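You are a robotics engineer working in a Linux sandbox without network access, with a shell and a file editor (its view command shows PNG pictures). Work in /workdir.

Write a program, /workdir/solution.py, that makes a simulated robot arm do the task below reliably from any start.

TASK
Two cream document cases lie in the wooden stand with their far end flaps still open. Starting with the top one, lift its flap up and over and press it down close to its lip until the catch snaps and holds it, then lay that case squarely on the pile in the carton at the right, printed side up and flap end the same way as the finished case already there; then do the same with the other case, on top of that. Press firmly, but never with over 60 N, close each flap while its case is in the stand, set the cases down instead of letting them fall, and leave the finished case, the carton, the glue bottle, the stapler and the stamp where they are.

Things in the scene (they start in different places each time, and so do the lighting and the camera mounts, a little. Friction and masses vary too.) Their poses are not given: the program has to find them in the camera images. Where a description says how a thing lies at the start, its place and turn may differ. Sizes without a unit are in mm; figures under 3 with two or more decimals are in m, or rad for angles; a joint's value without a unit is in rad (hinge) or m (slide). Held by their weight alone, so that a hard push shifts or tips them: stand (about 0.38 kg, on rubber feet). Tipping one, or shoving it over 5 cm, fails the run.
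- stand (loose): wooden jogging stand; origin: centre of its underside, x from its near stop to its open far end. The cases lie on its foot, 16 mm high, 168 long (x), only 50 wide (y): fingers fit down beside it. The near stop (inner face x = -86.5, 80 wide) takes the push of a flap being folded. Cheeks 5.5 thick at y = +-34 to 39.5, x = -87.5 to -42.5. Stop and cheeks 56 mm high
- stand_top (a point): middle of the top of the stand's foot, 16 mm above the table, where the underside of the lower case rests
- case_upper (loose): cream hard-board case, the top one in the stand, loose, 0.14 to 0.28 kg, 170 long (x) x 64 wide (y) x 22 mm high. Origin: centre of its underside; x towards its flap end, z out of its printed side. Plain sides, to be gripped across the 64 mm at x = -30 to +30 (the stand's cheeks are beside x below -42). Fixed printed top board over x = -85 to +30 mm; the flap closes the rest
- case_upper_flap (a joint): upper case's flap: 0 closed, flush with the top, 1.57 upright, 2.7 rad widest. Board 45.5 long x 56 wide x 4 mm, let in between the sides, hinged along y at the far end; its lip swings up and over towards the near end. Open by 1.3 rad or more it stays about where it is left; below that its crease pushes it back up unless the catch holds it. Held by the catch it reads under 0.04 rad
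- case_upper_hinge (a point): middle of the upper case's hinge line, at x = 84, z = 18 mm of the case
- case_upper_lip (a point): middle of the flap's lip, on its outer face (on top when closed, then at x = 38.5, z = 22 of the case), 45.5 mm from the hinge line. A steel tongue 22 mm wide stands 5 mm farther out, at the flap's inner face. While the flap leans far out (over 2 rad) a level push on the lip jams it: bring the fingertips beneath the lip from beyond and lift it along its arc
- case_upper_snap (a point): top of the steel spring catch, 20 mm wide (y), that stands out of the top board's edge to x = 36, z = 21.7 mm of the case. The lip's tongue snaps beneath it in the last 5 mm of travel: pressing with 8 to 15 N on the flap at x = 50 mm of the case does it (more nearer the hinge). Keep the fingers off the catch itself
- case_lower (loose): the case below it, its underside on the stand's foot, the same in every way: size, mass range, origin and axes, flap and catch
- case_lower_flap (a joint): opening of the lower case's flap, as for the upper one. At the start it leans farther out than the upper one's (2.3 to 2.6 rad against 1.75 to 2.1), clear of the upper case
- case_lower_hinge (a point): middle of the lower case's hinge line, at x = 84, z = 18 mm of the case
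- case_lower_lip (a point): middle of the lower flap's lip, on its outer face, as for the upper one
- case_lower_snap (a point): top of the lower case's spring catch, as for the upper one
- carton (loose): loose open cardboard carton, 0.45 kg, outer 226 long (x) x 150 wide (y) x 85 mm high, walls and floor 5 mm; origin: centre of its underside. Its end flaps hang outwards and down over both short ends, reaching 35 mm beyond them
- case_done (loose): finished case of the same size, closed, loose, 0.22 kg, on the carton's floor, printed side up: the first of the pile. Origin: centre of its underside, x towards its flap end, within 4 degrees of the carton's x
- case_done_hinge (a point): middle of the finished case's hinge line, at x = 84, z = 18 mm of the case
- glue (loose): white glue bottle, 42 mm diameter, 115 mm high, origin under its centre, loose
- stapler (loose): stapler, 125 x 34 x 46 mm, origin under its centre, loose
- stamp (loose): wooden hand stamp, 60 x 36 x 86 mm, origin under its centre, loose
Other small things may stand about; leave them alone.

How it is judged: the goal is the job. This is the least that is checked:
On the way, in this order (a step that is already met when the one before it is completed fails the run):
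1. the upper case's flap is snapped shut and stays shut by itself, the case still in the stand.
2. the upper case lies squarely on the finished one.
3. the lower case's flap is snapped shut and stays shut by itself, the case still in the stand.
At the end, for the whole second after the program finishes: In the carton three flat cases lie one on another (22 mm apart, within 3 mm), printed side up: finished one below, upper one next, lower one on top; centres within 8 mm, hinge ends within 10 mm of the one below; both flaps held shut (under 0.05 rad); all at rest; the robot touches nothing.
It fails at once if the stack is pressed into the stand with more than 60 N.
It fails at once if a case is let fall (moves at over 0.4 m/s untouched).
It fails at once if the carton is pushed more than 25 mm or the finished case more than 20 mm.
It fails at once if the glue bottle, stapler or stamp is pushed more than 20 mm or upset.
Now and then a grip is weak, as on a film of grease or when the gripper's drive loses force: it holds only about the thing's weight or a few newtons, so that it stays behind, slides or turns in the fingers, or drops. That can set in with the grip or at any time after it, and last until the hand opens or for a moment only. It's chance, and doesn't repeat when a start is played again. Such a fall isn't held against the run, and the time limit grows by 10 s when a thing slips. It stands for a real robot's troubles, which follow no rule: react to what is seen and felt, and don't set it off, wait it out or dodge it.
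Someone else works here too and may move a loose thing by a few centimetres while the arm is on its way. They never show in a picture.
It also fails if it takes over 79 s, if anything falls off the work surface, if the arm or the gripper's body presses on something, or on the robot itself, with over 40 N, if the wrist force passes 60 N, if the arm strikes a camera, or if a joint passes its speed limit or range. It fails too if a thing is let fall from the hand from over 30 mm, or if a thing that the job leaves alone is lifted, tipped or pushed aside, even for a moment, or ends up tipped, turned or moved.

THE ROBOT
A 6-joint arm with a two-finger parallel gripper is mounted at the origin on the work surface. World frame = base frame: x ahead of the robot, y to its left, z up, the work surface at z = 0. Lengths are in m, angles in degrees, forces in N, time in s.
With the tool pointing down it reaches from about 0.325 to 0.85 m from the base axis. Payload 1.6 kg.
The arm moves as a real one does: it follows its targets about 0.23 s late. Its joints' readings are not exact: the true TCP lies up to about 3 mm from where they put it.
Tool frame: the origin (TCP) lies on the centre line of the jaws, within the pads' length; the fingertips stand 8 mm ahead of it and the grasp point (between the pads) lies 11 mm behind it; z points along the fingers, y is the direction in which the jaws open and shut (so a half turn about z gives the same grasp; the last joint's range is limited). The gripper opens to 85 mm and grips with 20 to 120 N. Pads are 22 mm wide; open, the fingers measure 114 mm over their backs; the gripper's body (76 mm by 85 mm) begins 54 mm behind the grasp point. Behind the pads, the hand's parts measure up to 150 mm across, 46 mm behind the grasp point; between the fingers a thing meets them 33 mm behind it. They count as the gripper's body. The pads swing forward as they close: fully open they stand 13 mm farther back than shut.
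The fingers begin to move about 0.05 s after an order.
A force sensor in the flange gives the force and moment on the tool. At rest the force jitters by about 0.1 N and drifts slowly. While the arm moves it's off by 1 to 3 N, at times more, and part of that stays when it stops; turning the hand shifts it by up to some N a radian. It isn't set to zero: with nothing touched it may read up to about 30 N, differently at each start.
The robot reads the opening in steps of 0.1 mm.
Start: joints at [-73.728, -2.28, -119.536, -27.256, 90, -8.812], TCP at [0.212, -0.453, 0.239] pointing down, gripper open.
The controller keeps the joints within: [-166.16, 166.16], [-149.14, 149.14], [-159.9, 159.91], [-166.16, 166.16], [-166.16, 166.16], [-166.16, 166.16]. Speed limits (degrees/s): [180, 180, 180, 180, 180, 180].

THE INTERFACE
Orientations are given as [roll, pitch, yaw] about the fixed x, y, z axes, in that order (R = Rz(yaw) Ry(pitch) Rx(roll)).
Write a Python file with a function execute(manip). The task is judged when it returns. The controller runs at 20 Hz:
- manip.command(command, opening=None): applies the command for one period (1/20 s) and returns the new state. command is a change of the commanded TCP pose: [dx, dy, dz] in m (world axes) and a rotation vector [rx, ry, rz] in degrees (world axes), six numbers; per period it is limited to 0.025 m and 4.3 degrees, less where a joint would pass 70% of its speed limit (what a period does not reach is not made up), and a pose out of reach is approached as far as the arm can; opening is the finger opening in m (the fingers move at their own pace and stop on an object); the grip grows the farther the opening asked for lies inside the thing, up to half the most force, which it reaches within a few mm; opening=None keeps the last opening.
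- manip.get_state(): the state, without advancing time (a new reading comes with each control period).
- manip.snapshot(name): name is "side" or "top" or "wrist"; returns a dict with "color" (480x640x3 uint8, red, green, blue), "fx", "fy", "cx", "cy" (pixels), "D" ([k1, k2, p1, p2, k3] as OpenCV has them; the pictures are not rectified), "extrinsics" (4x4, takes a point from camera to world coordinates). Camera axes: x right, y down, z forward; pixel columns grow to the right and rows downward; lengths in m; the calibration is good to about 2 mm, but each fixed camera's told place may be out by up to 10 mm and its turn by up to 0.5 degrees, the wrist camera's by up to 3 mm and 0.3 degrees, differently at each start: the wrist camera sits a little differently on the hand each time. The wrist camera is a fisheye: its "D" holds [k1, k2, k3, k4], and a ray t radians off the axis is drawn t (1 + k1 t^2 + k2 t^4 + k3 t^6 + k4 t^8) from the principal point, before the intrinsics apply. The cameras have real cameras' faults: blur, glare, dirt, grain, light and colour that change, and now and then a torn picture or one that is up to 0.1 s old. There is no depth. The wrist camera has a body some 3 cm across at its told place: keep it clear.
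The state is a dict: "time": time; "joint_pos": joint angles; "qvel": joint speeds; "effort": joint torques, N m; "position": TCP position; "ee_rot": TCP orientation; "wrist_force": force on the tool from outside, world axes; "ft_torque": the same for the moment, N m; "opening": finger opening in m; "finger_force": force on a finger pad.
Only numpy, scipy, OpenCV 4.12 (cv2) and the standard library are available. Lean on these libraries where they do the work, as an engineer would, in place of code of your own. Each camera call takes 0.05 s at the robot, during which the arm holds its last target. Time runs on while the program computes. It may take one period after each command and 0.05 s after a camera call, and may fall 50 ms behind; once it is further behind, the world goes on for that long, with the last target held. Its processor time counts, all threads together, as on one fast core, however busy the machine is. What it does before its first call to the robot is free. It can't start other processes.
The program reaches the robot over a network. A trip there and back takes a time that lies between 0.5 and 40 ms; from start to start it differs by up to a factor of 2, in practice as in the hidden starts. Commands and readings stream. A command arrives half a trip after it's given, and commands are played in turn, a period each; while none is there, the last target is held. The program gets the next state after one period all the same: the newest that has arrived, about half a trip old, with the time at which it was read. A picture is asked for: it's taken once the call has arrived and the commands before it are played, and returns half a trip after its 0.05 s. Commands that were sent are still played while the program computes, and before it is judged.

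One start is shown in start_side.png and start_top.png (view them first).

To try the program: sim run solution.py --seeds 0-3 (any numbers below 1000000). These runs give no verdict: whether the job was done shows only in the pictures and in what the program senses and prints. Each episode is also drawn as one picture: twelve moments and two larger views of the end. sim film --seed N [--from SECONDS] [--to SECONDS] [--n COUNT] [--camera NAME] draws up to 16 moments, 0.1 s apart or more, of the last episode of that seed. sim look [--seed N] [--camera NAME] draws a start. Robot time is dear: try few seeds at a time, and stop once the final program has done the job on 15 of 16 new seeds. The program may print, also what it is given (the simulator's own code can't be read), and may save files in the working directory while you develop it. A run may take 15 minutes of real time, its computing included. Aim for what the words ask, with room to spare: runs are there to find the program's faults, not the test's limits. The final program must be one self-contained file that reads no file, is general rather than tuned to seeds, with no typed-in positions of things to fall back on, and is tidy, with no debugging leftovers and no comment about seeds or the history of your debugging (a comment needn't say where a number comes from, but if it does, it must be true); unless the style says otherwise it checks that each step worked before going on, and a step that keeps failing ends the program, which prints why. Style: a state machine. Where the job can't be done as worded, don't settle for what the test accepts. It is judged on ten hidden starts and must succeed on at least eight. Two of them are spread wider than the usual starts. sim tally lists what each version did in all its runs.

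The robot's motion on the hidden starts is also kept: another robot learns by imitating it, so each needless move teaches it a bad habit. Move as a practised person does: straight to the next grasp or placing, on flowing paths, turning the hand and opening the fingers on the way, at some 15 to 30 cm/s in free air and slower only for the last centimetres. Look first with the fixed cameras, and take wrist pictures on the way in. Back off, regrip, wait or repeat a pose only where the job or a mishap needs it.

View /workdir/start_side.png

View /workdir/start_top.png

```bash
cd /workdir; ls -la; sim --help; sim run --help; sim look --help; sim film --help; nproc; python3 -V
```

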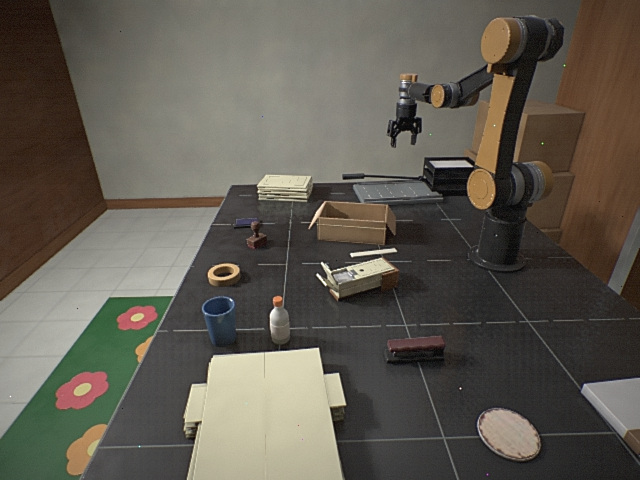

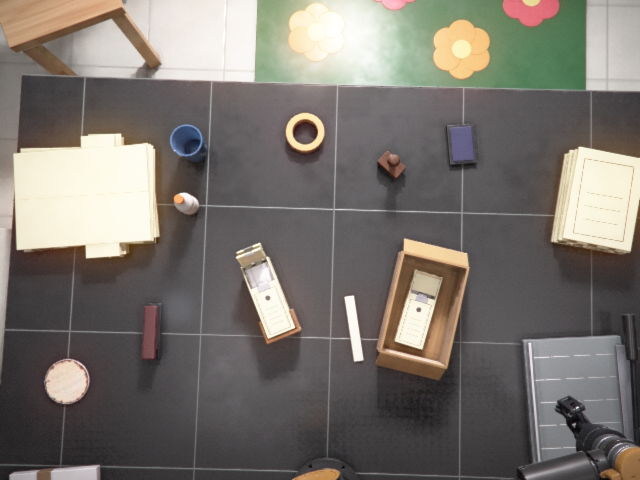

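```text
total 832
drwxr-xr-x  3 agent agent   4096 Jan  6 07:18 .
drwxr-xr-x 23 root  root    4096 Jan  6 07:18 ..
drwxr-xr-x  2 agent agent   4096 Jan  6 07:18 pics
-rw-r--r--  1 agent agent 436985 Jan  1  1970 start_side.png
-rw-r--r--  1 agent agent 400596 Jan  1  1970 start_top.png
usage: sim [-h] {run,look,film,tally} ...

positional arguments:
  {run,look,film,tally}

options:
  -h, --help            show this help message and exit
usage: sim run [-h] [--seeds SEEDS] [--film] program

positional arguments:
  program

options:
  -h, --help     show this help message and exit
  --seeds SEEDS
  --film
usage: sim look [-h] [--seed SEED] [--camera CAMERA]

options:
  -h, --help       show this help message and exit
  --seed SEED
  --camera CAMERA
usage: sim film [-h] [--seed SEED] [--from START] [--to STOP] [--n N]
                [--camera CAMERA]

options:
  -h, --help       show this help message and exit
  --seed SEED
  --from START
  --to STOP
  --n N
  --camera CAMERA
4
Python 3.13.15
```

```bash
cd /workdir; for s in 1 2 3; do sim look --seed $s --camera top; done; sim look --seed 1 --camera wrist; sim look --seed 1; ls pics; sim tally; python3 -c "import cv2,scipy,numpy;print(cv2.__version__,scipy.__version__,numpy.__version__)"; python3 -c "import matplotlib"; python3 -c "import mujoco"
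```

```text
picture: /workdir/pics/look_1.png
picture: /workdir/pics/look_2.png
picture: /workdir/pics/look_3.png
picture: /workdir/pics/look_4.png
picture: /workdir/pics/look_5.png
look_1.png
look_2.png
look_3.png
look_4.png
look_5.png
no runs yet
4.12.0 1.16.1 2.3.5
Traceback (most recent call last):
  File "<string>", line 1, in <module>
    import matplotlib
ModuleNotFoundError: No module named 'matplotlib'
```

View /workdir/pics/look_1.png

View /workdir/pics/look_2.png

View /workdir/pics/look_3.png

View /workdir/pics/look_4.png

View /workdir/pics/look_5.png

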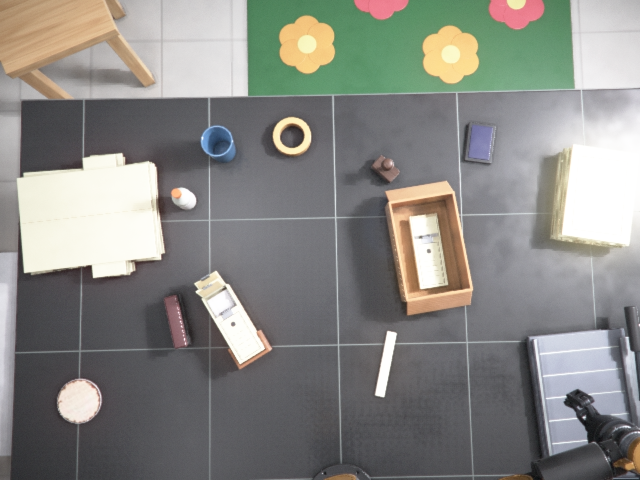

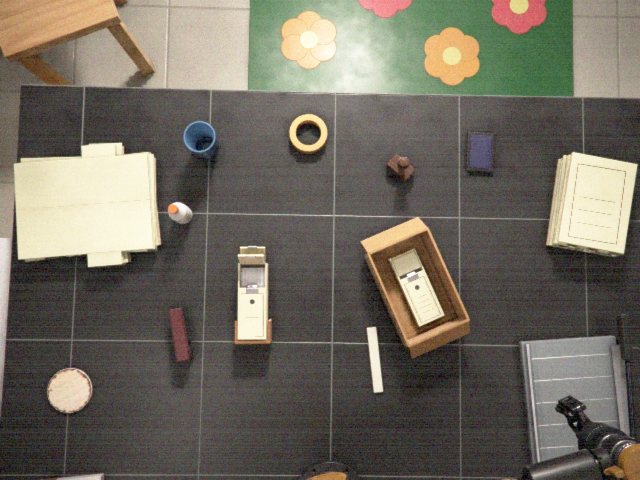

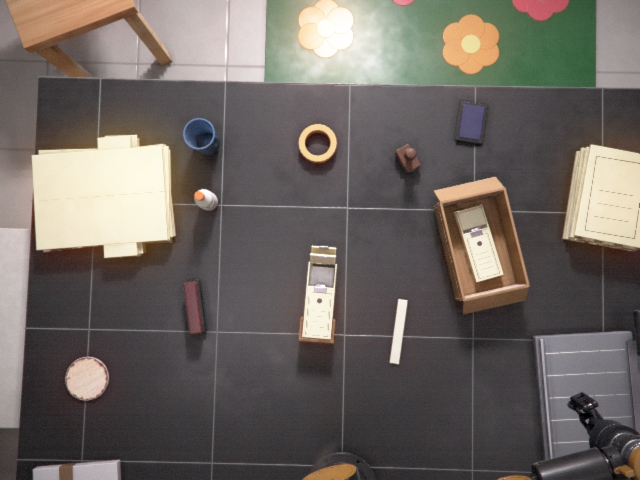

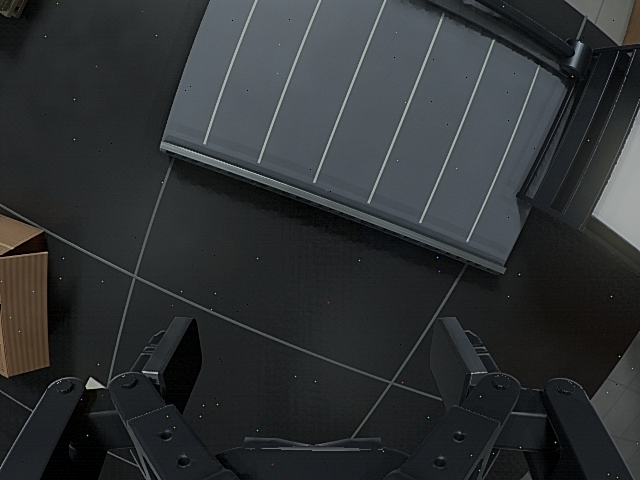

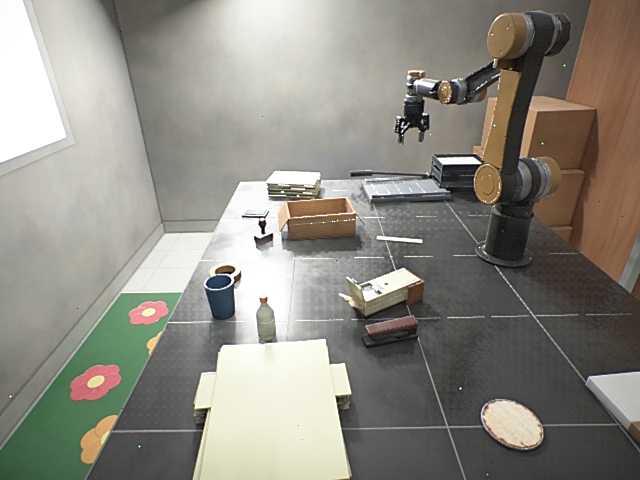

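```bash
cd /workdir; mkdir -p dev data; cat > dev/probe0.py <<'E'
import numpy as np, pickle, time
def execute(manip):
    s=manip.get_state(); print(s)
    out={'s':s}
    for n in ('top','side','wrist'):
        out[n]=manip.snapshot(n)
        print(n,{k:v for k,v in out[n].items() if k!='color'})
    out['top2']=manip.snapshot('top')
    print(manip.command([0]*6))
    import os
    i=0
    while os.path.exists(f'data/p0_{i}.pkl'): i+=1
    pickle.dump(out,open(f'data/p0_{i}.pkl','wb'))
E
sim run dev/probe0.py --seeds 0-1; ls data pics
```

```text
seed 0: ran (1.68 s)
  peaks (forces smoothed over 0.04 s; joint_speed as a share of its limit): {'wrist_N': 0.01, 'joint_speed': 0.0}
  printed:
    {'time': 0.0, 'joint_pos': array([ -73.72023239,   -2.279679  , -119.6713417 ,  -27.12555778,
             89.96799083,   -8.81556052]), 'qvel': array([ 0.09471789, -0.06049782, -0.15956414, -0.07721812, -0.13984623,
           -0.01466845]), 'effort': array([ 4.45255618e-02, -1.97852730e+01,  1.65679145e+01, -4.33542865e+00,
           -1.10188133e-02,  2.18674937e-02]), 'position': array([ 0.21153742, -0.45152601,  0.23763943]), 'ee_rot': array([-179.99084904,    0.26786689,  -64.90457615]), 'wrist_force': array([  4.37409896,   8.27656682, -13.85492737]), 'ft_torque': array([ 0.26107465, -0.01816611,  0.07225178]), 'finger_force': 0.0, 'opening': 0.085405}
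    top {'fx': 606.6, 'fy': 606.6, 'cx': 328.2, 'cy': 243.1, 'D': array([0.0331, 0.    , 0.    , 0.    , 0.    ]), 'extrinsics': array([[-1.01940358e-02, -9.96622268e-01,  8.14870340e-02,
             4.74006287e-01],
           [-9.99947293e-01,  1.00605694e-02, -2.04831433e-03,
             1.56003779e-02],
           [ 1.22158971e-03, -8.15036197e-02, -9.96672297e-01,
             1.41202717e+00],
           [ 0.00000000e+00,  0.00000000e+00,  0.00000000e+00,
             1.00000000e+00]])}
    side {'fx': 391.31, 'fy': 390.74, 'cx': 316.67, 'cy': 237.13, 'D': array([-0.05383,  0.0624 ,  0.00013,  0.00065, -0.02057]), 'extrinsics': array([[-0.99952003, -0.02891299,  0.0111243 ,  0.57009724],
           [-0.02294968,  0.4498618 , -0.89280327,  1.03768055],
           [ 0.02080922, -0.89263005, -0.45030942,  0.59553131],
           [ 0.        ,  0.        ,  0.        ,  1.        ]])}
    wrist {'fx': 419.3, 'fy': 419.0, 'cx': 319.5, 'cy': 239.5, 'D': array([-0.012,  0.   ,  0.   ,  0.   ]), 'extrinsics': array([[-9.05686518e-01, -4.02902941e-01, -1.31913421e-01,
             2.45741311e-01],
           [-4.23947633e-01,  8.60302066e-01,  2.83105563e-01,
            -5.22221648e-01],
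           [-5.78675484e-04,  3.12329275e-01, -9.49973731e-01,
             3.72294575e-01],
           [ 0.00000000e+00,  0.00000000e+00,  0.00000000e+00,
             1.00000000e+00]])}
    {'time': 0.35, 'joint_pos': array([ -73.71825678,   -2.27942915, -119.67580856,  -27.12562228,
             89.96656292,   -8.81316963]), 'qvel': array([-0.14402976, -0.0012138 , -0.07106753, -0.07912295,  0.07062157,
           -0.08904047]), 'effort': array([  0.03530605, -19.96664471,  16.57500253,  -4.19893258,
            -0.03969476,   0.02827882]), 'position': array([ 0.21153977, -0.4514925 ,  0.23759796]), 'ee_rot': array([-179.99155848,    0.27268332,  -64.90498806]), 'wrist_force': array([  4.50645151,   8.50082635, -13.80718606]), 'ft_torque': array([ 0.26501378, -0.02194946,  0.07073555]), 'finger_force': 0.0, 'opening': 0.085405}
seed 1: ran (1.73 s)
  peaks (forces smoothed over 0.04 s; joint_speed as a share of its limit): {'wrist_N': 0.01, 'joint_speed': 0.0}
  printed:
    {'time': 0.0, 'joint_pos': array([ -73.71861113,   -2.27819319, -119.6736027 ,  -27.12717157,
             89.96844882,   -8.81127219]), 'qvel': array([-0.02756624,  0.02570396, -0.13348304, -0.01098147,  0.20043233,
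            0.13962604]), 'effort': array([  0.05639638, -19.85705571,  16.59500778,  -4.32729917,
             0.04947221,   0.05094774]), 'position': array([ 0.21154936, -0.45151107,  0.23761233]), 'ee_rot': array([-179.99008977,    0.26990526,  -64.90724174]), 'wrist_force': array([ 1.19647739, -7.98330273, -3.57518989]), 'ft_torque': array([0.02453399, 0.00706142, 0.00230225]), 'finger_force': 0.0, 'opening': 0.085405}
    top {'fx': 606.6, 'fy': 606.6, 'cx': 328.2, 'cy': 243.1, 'D': array([0.0331, 0.    , 0.    , 0.    , 0.    ]), 'extrinsics': array([[-0.01998423, -0.99573618,  0.09005604,  0.45155316],
           [-0.99978343,  0.02042579,  0.00398412,  0.02768286],
           [-0.00580659, -0.08995691, -0.99592873,  1.42991059],
           [ 0.        ,  0.        ,  0.        ,  1.        ]])}
    side {'fx': 391.31, 'fy': 390.74, 'cx': 316.67, 'cy': 237.13, 'D': array([-0.05383,  0.0624 ,  0.00013,  0.00065, -0.02057]), 'extrinsics': array([[-0.99982598,  0.01744506,  0.00660946,  0.56977553],
           [ 0.00207932,  0.4563014 , -0.88982285,  1.05159365],
           [-0.01853892, -0.88965426, -0.45625826,  0.61043036],
           [ 0.        ,  0.        ,  0.        ,  1.        ]])}
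    wrist {'fx': 419.3, 'fy': 419.0, 'cx': 319.5, 'cy': 239.5, 'D': array([-0.012,  0.   ,  0.   ,  0.   ]), 'extrinsics': array([[-9.05686787e-01, -4.02902429e-01, -1.31913142e-01,
             2.45740072e-01],
           [-4.23947061e-01,  8.60302759e-01,  2.83104314e-01,
            -5.22222184e-01],
           [-5.78175868e-04,  3.12328026e-01, -9.49974142e-01,
             3.72297510e-01],
           [ 0.00000000e+00,  0.00000000e+00,  0.00000000e+00,
             1.00000000e+00]])}
    {'time': 0.3917, 'joint_pos': array([ -73.71848643,   -2.27943665, -119.67484922,  -27.1265002 ,
             89.96996047,   -8.81065394]), 'qvel': array([-0.13056175, -0.12253557, -0.04274809,  0.08905908, -0.00380127,
            0.0396947 ]), 'effort': array([ -0.02810369, -19.95705758,  16.57687848,  -4.22416545,
            -0.05604727,  -0.03847812]), 'position': array([ 0.21155282, -0.45149894,  0.23760961]), 'ee_rot': array([-179.98849556,    0.2703403 ,  -64.90773485]), 'wrist_force': array([ 1.14033637, -8.04850399, -3.67444337]), 'ft_torque': array([ 0.01662306,  0.00080313, -0.00489383]), 'finger_force': 0.0, 'opening': 0.085405}
seed 0 drawn, picture: /workdir/pics/film_2_0.png
seed 1 drawn, picture: /workdir/pics/film_2_1.png
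2 run
data:
p0_0.pkl
p0_1.pkl

pics:
film_2_0.png
film_2_1.png
look_1.png
look_2.png
look_3.png
look_4.png
look_5.png
```

```bash
cd /workdir; cat > dev/a.py <<'E'
import pickle,numpy as np,cv2
from scipy.spatial.transform import Rotation as Ro
np.set_printoptions(precision=4,suppress=True)
d=pickle.load(open('data/p0_0.pkl','rb'))
s=d['s'];R=Ro.from_euler('xyz',s['ee_rot'],degrees=True).as_matrix()
T=np.eye(4);T[:3,:3]=R;T[:3,3]=s['position']
print(np.linalg.inv(T)@d['wrist']['extrinsics'])
im=d['top']['color'][200:400,200:500,::-1]
cv2.imwrite('pics/a.png',cv2.resize(im,None,fx=4,fy=4,interpolation=cv2.INTER_CUBIC))
im=d['side']['color'][180:330,280:440,::-1]
cv2.imwrite('pics/b.png',cv2.resize(im,None,fx=6,fy=6,interpolation=cv2.INTER_CUBIC))
E
python3 dev/a.py
```

View /workdir/pics/a.png

View /workdir/pics/b.png

View /workdir/pics/film_2_0.png

```text
[[-0.0001 -0.9514 -0.3078  0.0779]
 [ 1.     -0.     -0.0004 -0.001 ]
 [ 0.0004 -0.3078  0.9514 -0.1351]
 [ 0.      0.      0.      1.    ]]
```

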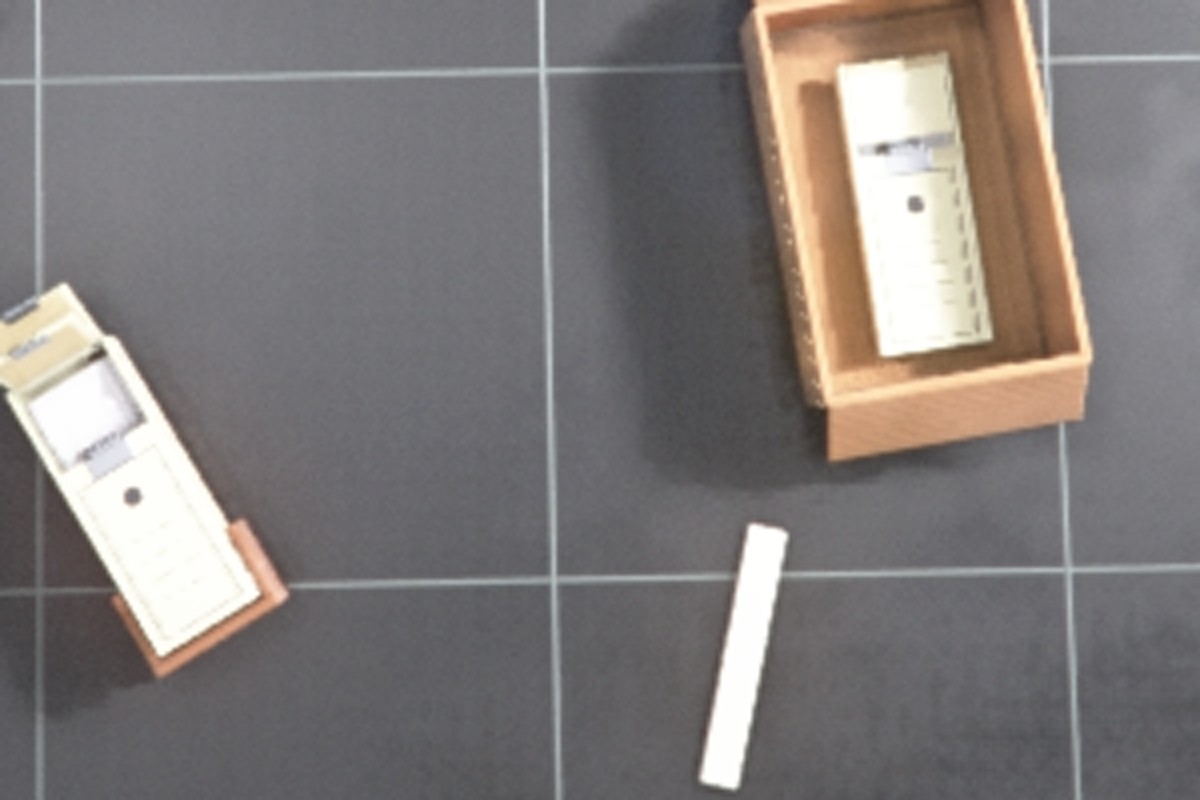

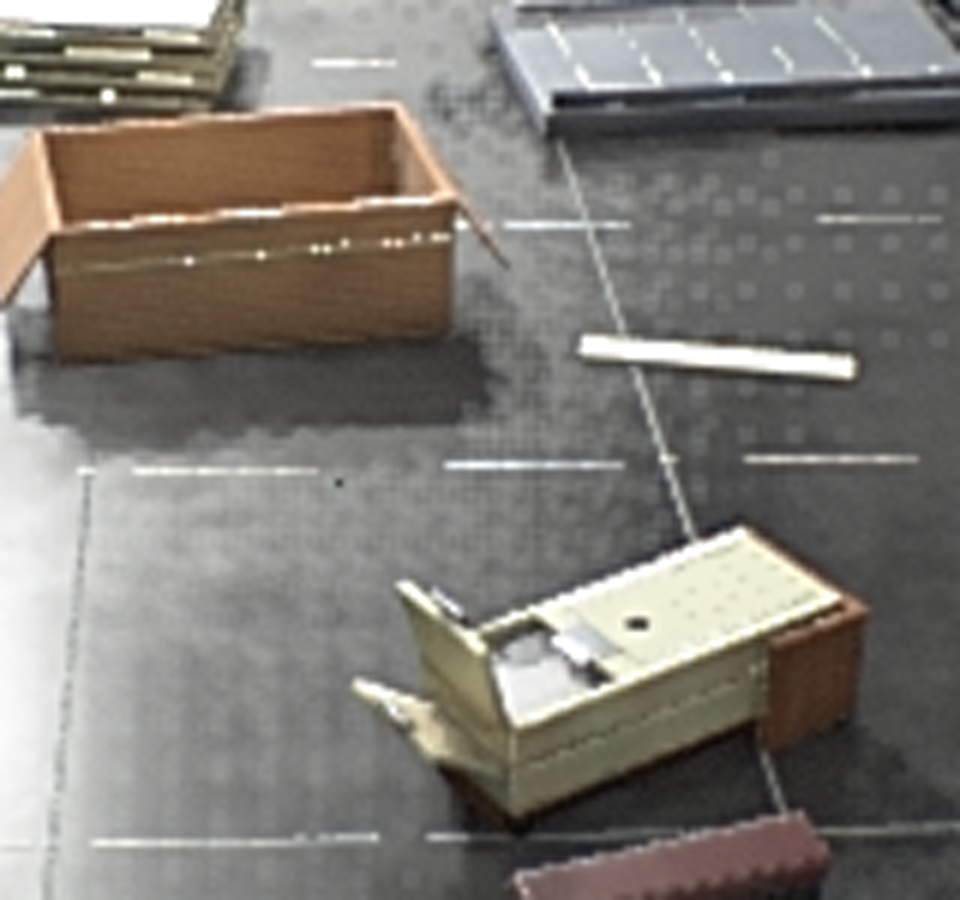

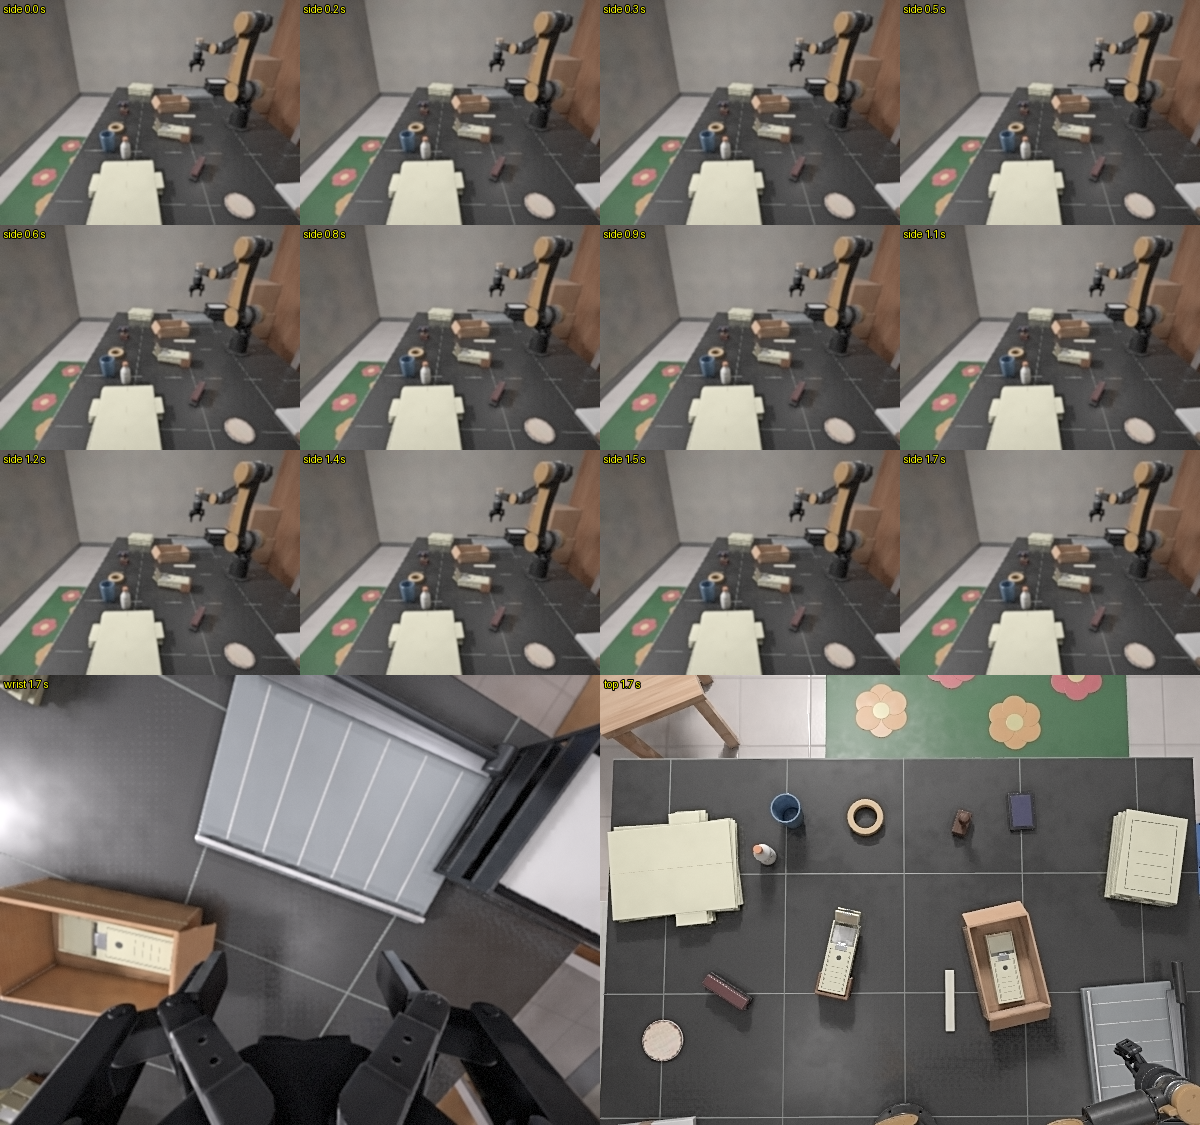

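```bash
cd /workdir; mkdir -p data/look; for s in $(seq 4 27); do f=$(sim look --seed $s --camera top | awk '{print $2}'); mv $f data/look/top_$s.png; done; cp pics/look_1.png data/look/top_1.png; cp pics/look_2.png data/look/top_2.png; cp pics/look_3.png data/look/top_3.png; python3 -c "
import cv2,numpy as np
ims=[cv2.imread(f'data/look/top_{s}.png')[100:440,100:580] for s in range(4,28)]
for k in range(2):
  cv2.imwrite(f'pics/m{k}.png',np.vstack([np.hstack(ims[k*12+i*4:k*12+i*4+4]) for i in range(3)]))
"; sim tally
```

View /workdir/pics/m0.png

View /workdir/pics/m1.png

```text
version 1, dev/probe0.py: 2 runs, on seeds 0-1; peak wrist force 0 N, highest fall 0 mm, largest shift of a thing to be left alone 0 mm
The program as it stands hasn't run.
```

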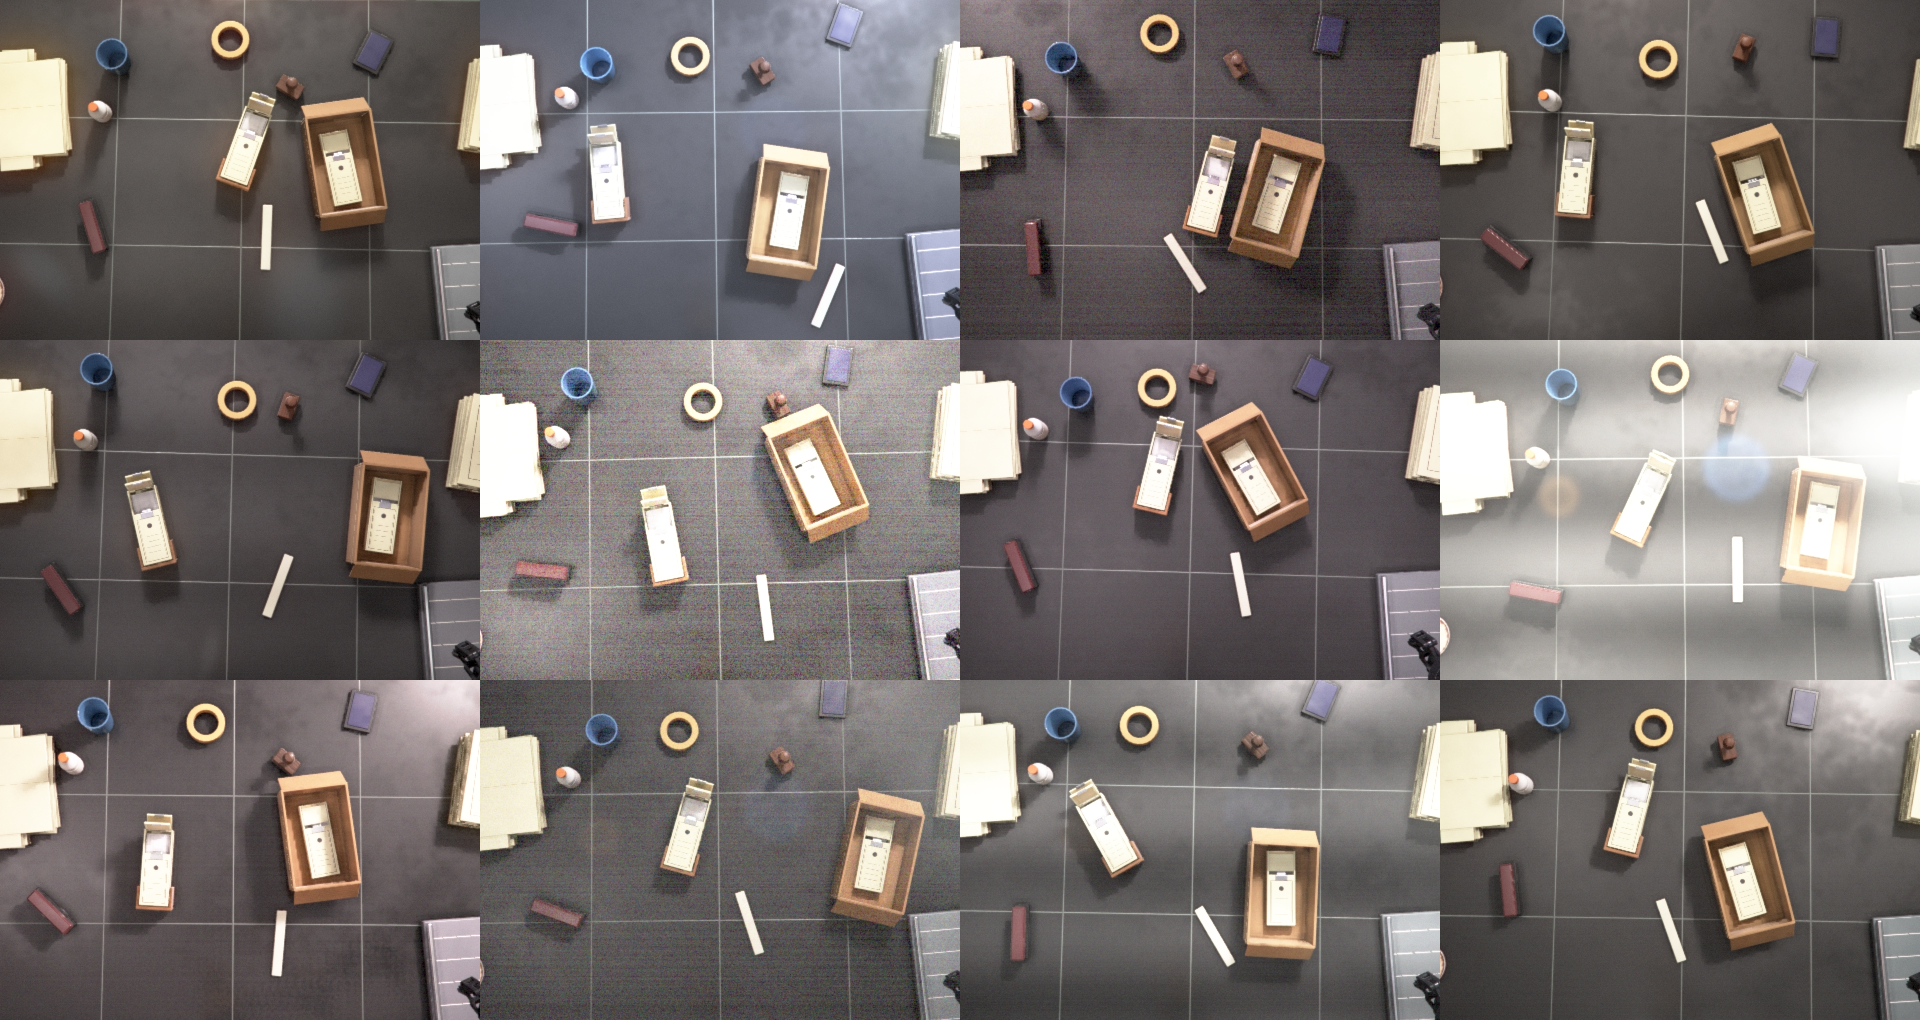

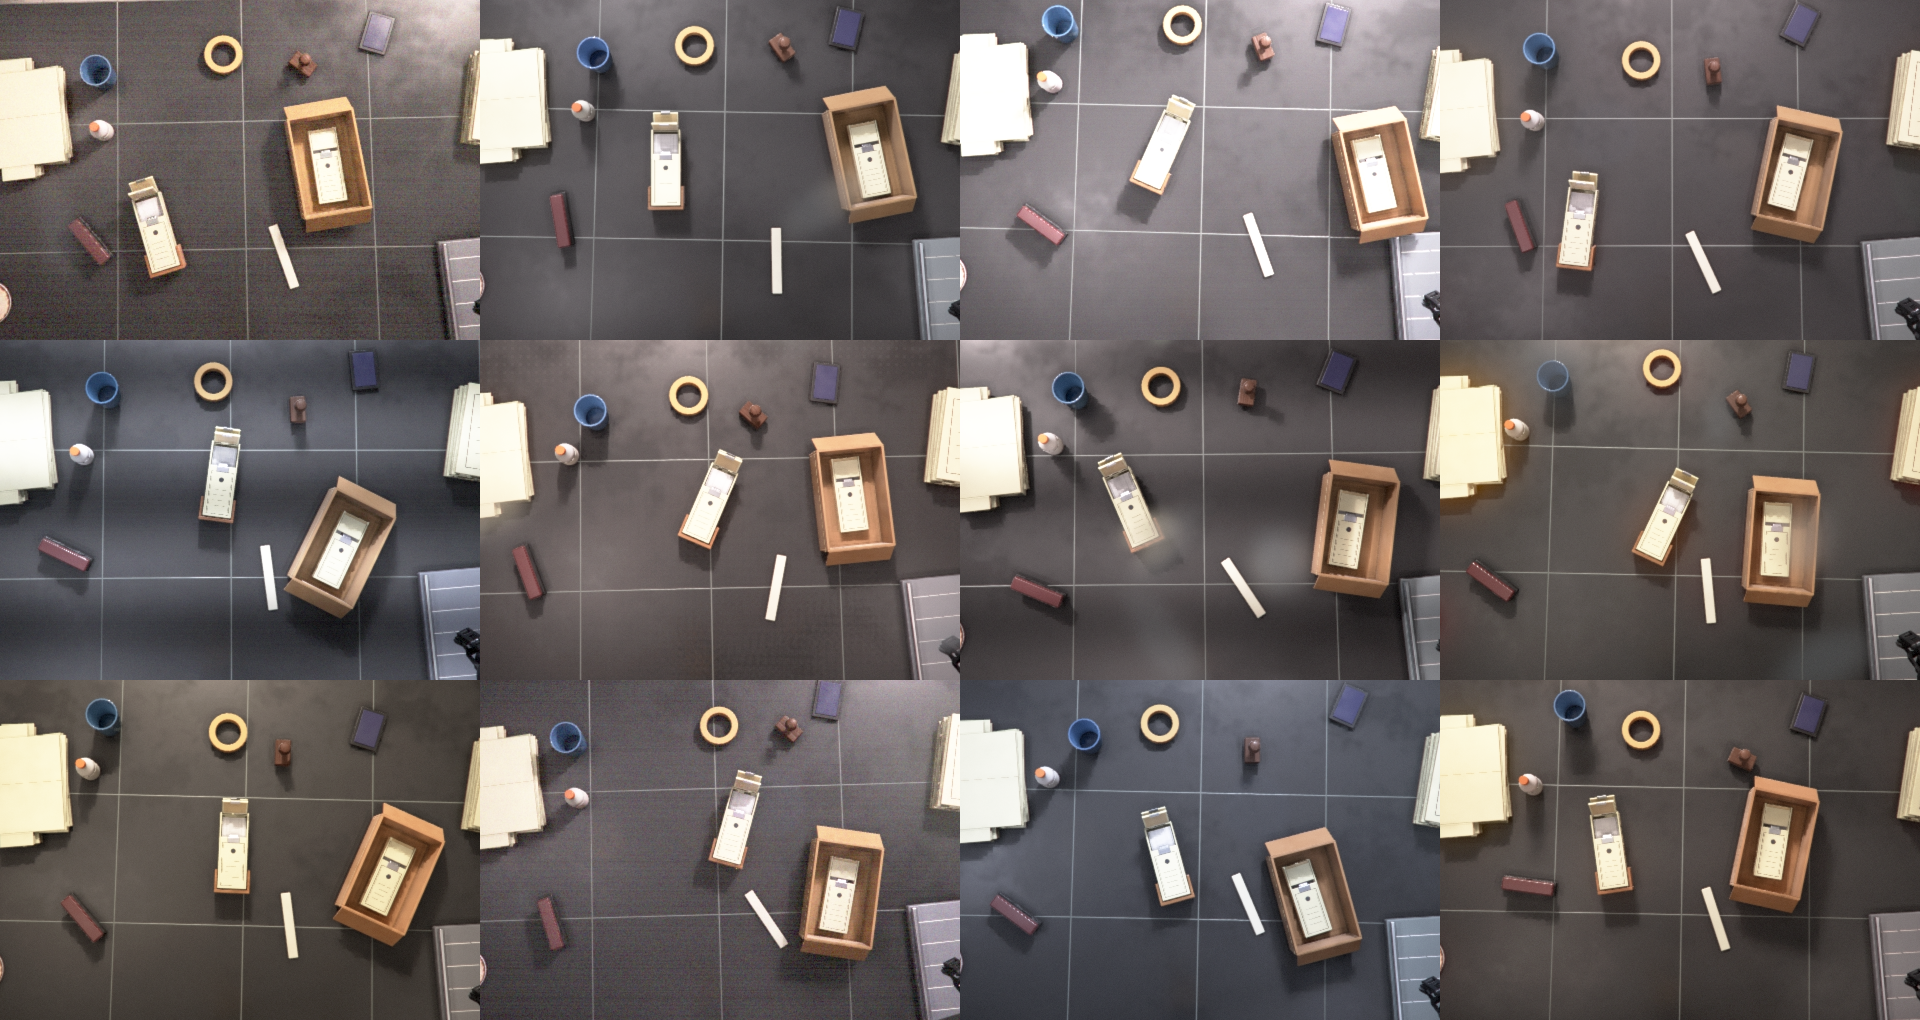

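```bash
cd /workdir; cat > dev/vis0.py <<'E'
import numpy as np, cv2
from scipy.spatial.transform import Rotation as Ro
def project(pic,P,fish=False):
    E=pic['extrinsics'];c=(P-E[:3,3])@E[:3,:3]
    z=np.maximum(c[...,2],1e-3);x=c[...,0]/z;y=c[...,1]/z;r2=x*x+y*y;D=pic['D']
    if len(D)==4:
        r=np.sqrt(r2)+1e-9;t=np.arctan(r);t2=t*t
        k=t*(1+t2*(D[0]+t2*(D[1]+t2*(D[2]+t2*D[3]))))/r
    else: k=1+r2*(D[0]+r2*(D[1]+r2*D[4]))
    return np.stack([pic['fx']*x*k+pic['cx'],pic['fy']*y*k+pic['cy']],-1)
def ortho(pic,img,c,yaw,z,xs,ys):
    X,Y=np.meshgrid(xs,ys);co,si=np.cos(yaw),np.sin(yaw)
    P=np.stack([c[0]+co*X-si*Y,c[1]+si*X+co*Y,np.full_like(X,z)],-1)
    uv=project(pic,P).astype(np.float32)
    return cv2.remap(img,uv,None,cv2.INTER_LINEAR,borderMode=cv2.BORDER_REPLICATE)
def coarse(pic,z=0.045):
    g=cv2.GaussianBlur(pic['color'][...,1:].astype(np.float32).mean(2),(0,0),.7)
    px=.003;xs=np.arange(-.55,.55,px)
    base=ortho(pic,g,(.5,0),0,z,xs,xs);n=len(xs);out=[]
    for a in range(-60,61,4):
        M=cv2.getRotationMatrix2D(((n-1)/2,(n-1)/2),a,1)
        r=cv2.warpAffine(base,M,(n,n),borderMode=1)
        L=cv2.blur(r,(37,2));S=cv2.blur(r,(2,17));I=cv2.blur(r,(9,13))
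        sh=lambda A,dx,dy:np.roll(A,(-dy,-dx),(0,1))
        l=sh(L,-9,9)-sh(L,-9,13);rr=sh(L,-9,-8)-sh(L,-9,-12);e=sh(S,-26,0)-sh(S,-30,0)
        sc=np.cbrt(np.maximum(l,0)*np.maximum(rr,0)*np.maximum(e,0))
        for k in range(3):
            _,v,_,p=cv2.minMaxLoc(sc);cv2.circle(sc,p,15,0,-1)
            x,y=xs[p[0]],xs[p[1]];t=np.radians(a)
            out.append((v,.5+np.cos(t)*x-np.sin(t)*y,np.sin(t)*x+np.cos(t)*y,t))
    out.sort(reverse=True);keep=[]
    for o in out:
        if all(np.hypot(o[1]-k[1],o[2]-k[2])>.08 for k in keep):keep.append(o)
    return keep[:4]
if __name__=='__main__':
    import pickle,time
    pic=pickle.load(open('data/p0_0.pkl','rb'))['top']
    for s in range(1,28):
        pic['color']=cv2.imread(f'data/look/top_{s}.png')[...,::-1]
        t=time.time();k=coarse(pic);print(s,round(time.time()-t,2),[tuple(np.round([o[0],o[1],o[2],np.degrees(o[3])],2).tolist()) for o in k])
E
python3 dev/vis0.py
```

```text
1 0.09 [(122.64, 0.56, -0.19, 8.0), (113.97, 0.4, 0.25, 28.0), (79.07, 0.6, 0.5, -8.0), (72.39, 0.66, -0.54, -8.0)]
2 0.08 [(157.08, 0.48, -0.17, 20.0), (134.45, 0.45, 0.21, 0.0), (89.73, 0.65, -0.51, 8.0), (82.17, 0.62, 0.55, 12.0)]
3 0.09 [(134.13, 0.45, 0.06, -4.0), (128.98, 0.57, -0.31, 16.0), (86.87, 0.64, 0.5, -8.0), (71.54, 0.66, -0.57, -12.0)]
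4 0.08 [(130.9, 0.57, -0.0, -20.0), (128.31, 0.52, -0.22, 12.0), (95.93, 0.06, 0.54, -4.0), (93.17, 0.61, 0.5, -8.0)]
5 0.07 [(143.53, 0.42, -0.15, -12.0), (111.98, 0.49, 0.26, 0.0), (85.95, 0.61, 0.51, -8.0), (68.79, 0.66, -0.51, 28.0)]
6 0.07 [(134.38, 0.47, -0.01, -16.0), (110.82, 0.46, -0.16, -20.0), (92.45, 0.61, 0.55, 12.0), (77.14, 0.65, -0.5, 8.0)]
7 0.07 [(129.62, 0.46, -0.16, 16.0), (126.6, 0.51, 0.25, -8.0), (92.44, 0.62, 0.5, -8.0), (68.81, 0.63, -0.54, 32.0)]
8 0.07 [(136.17, 0.5, -0.32, -8.0), (124.54, 0.49, 0.21, 12.0), (79.52, 0.63, 0.56, 12.0), (72.33, 0.64, -0.51, 8.0)]
9 0.07 [(143.66, 0.59, -0.2, 24.0), (112.98, 0.44, 0.14, 8.0), (83.8, 0.6, 0.51, -4.0), (63.85, 0.19, -0.46, 12.0)]
10 0.07 [(149.38, 0.59, -0.11, 28.0), (138.37, 0.61, 0.1, -16.0), (89.43, 0.66, -0.51, 8.0), (78.75, 0.64, 0.5, -24.0)]
11 0.06 [(78.96, 0.53, 0.09, -28.0), (49.18, 0.49, -0.31, -12.0), (48.87, 0.19, -0.48, 20.0), (40.31, 0.29, 0.57, -12.0)]
12 0.06 [(130.55, 0.48, 0.2, -8.0), (130.47, 0.54, -0.17, 8.0), (91.65, 0.64, -0.52, 24.0), (79.19, 0.61, 0.51, -12.0)]
13 0.07 [(124.31, 0.56, 0.08, -16.0), (105.32, 0.5, -0.34, -12.0), (77.12, 0.06, 0.54, -4.0), (72.71, 0.67, -0.55, -8.0)]
14 0.07 [(140.04, 0.43, -0.17, 0.0), (119.53, 0.56, 0.22, 28.0), (76.87, 0.64, 0.5, -24.0), (65.8, 0.63, -0.69, 52.0)]
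15 0.07 [(155.77, 0.45, -0.13, 16.0), (126.91, 0.6, 0.12, -16.0), (117.59, 0.66, -0.56, -12.0), (91.39, 0.06, 0.54, -4.0)]
16 0.07 [(153.44, 0.52, -0.19, 8.0), (119.91, 0.66, -0.57, -12.0), (115.57, 0.38, 0.2, 12.0), (76.08, 0.59, 0.51, -4.0)]
17 0.07 [(139.71, 0.52, 0.13, 0.0), (117.87, 0.54, -0.33, 8.0), (100.12, 0.06, 0.54, -4.0), (95.03, 0.63, 0.51, -8.0)]
18 0.08 [(138.71, 0.5, -0.38, 12.0), (95.96, 0.56, 0.1, -24.0), (81.7, 0.66, -0.56, -12.0), (76.84, 0.64, 0.5, -8.0)]
19 0.07 [(146.13, 0.51, -0.24, -16.0), (124.11, 0.39, 0.24, -8.0), (87.16, 0.65, -0.51, 8.0), (79.23, 0.61, 0.51, -8.0)]
20 0.07 [(159.2, 0.42, -0.22, -28.0), (130.89, 0.58, 0.05, -8.0), (97.5, 0.67, -0.5, 8.0), (81.06, -0.08, -0.49, -4.0)]
21 0.07 [(129.13, 0.53, 0.03, -24.0), (114.33, 0.55, -0.29, 4.0), (83.8, 0.65, -0.5, 12.0), (61.2, 0.61, -0.01, -24.0)]
22 0.07 [(114.12, 0.47, -0.33, -12.0), (99.07, 0.61, 0.51, -4.0), (87.34, 0.53, 0.16, 20.0), (64.63, 0.65, -0.54, 36.0)]
23 0.07 [(131.38, 0.49, 0.04, -28.0), (103.74, 0.45, -0.21, -4.0), (94.98, 0.07, 0.55, -4.0), (82.8, 0.64, 0.5, -8.0)]
24 0.07 [(136.21, 0.45, -0.33, -28.0), (129.35, 0.52, 0.02, -4.0), (92.97, 0.62, 0.5, -8.0), (72.67, 0.06, 0.54, -4.0)]
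25 0.08 [(137.41, 0.57, -0.03, -16.0), (133.83, 0.41, -0.26, -12.0), (81.68, 0.67, -0.68, 56.0), (80.51, 0.62, 0.5, -4.0)]
26 0.08 [(143.47, 0.49, 0.08, 12.0), (138.67, 0.41, -0.23, 16.0), (96.19, 0.06, 0.54, -4.0), (88.93, 0.63, 0.51, -8.0)]
27 0.09 [(138.56, 0.53, -0.2, -12.0), (126.55, 0.52, 0.17, 8.0), (92.04, 0.64, 0.5, -8.0), (68.93, 0.62, 0.69, -52.0)]
```

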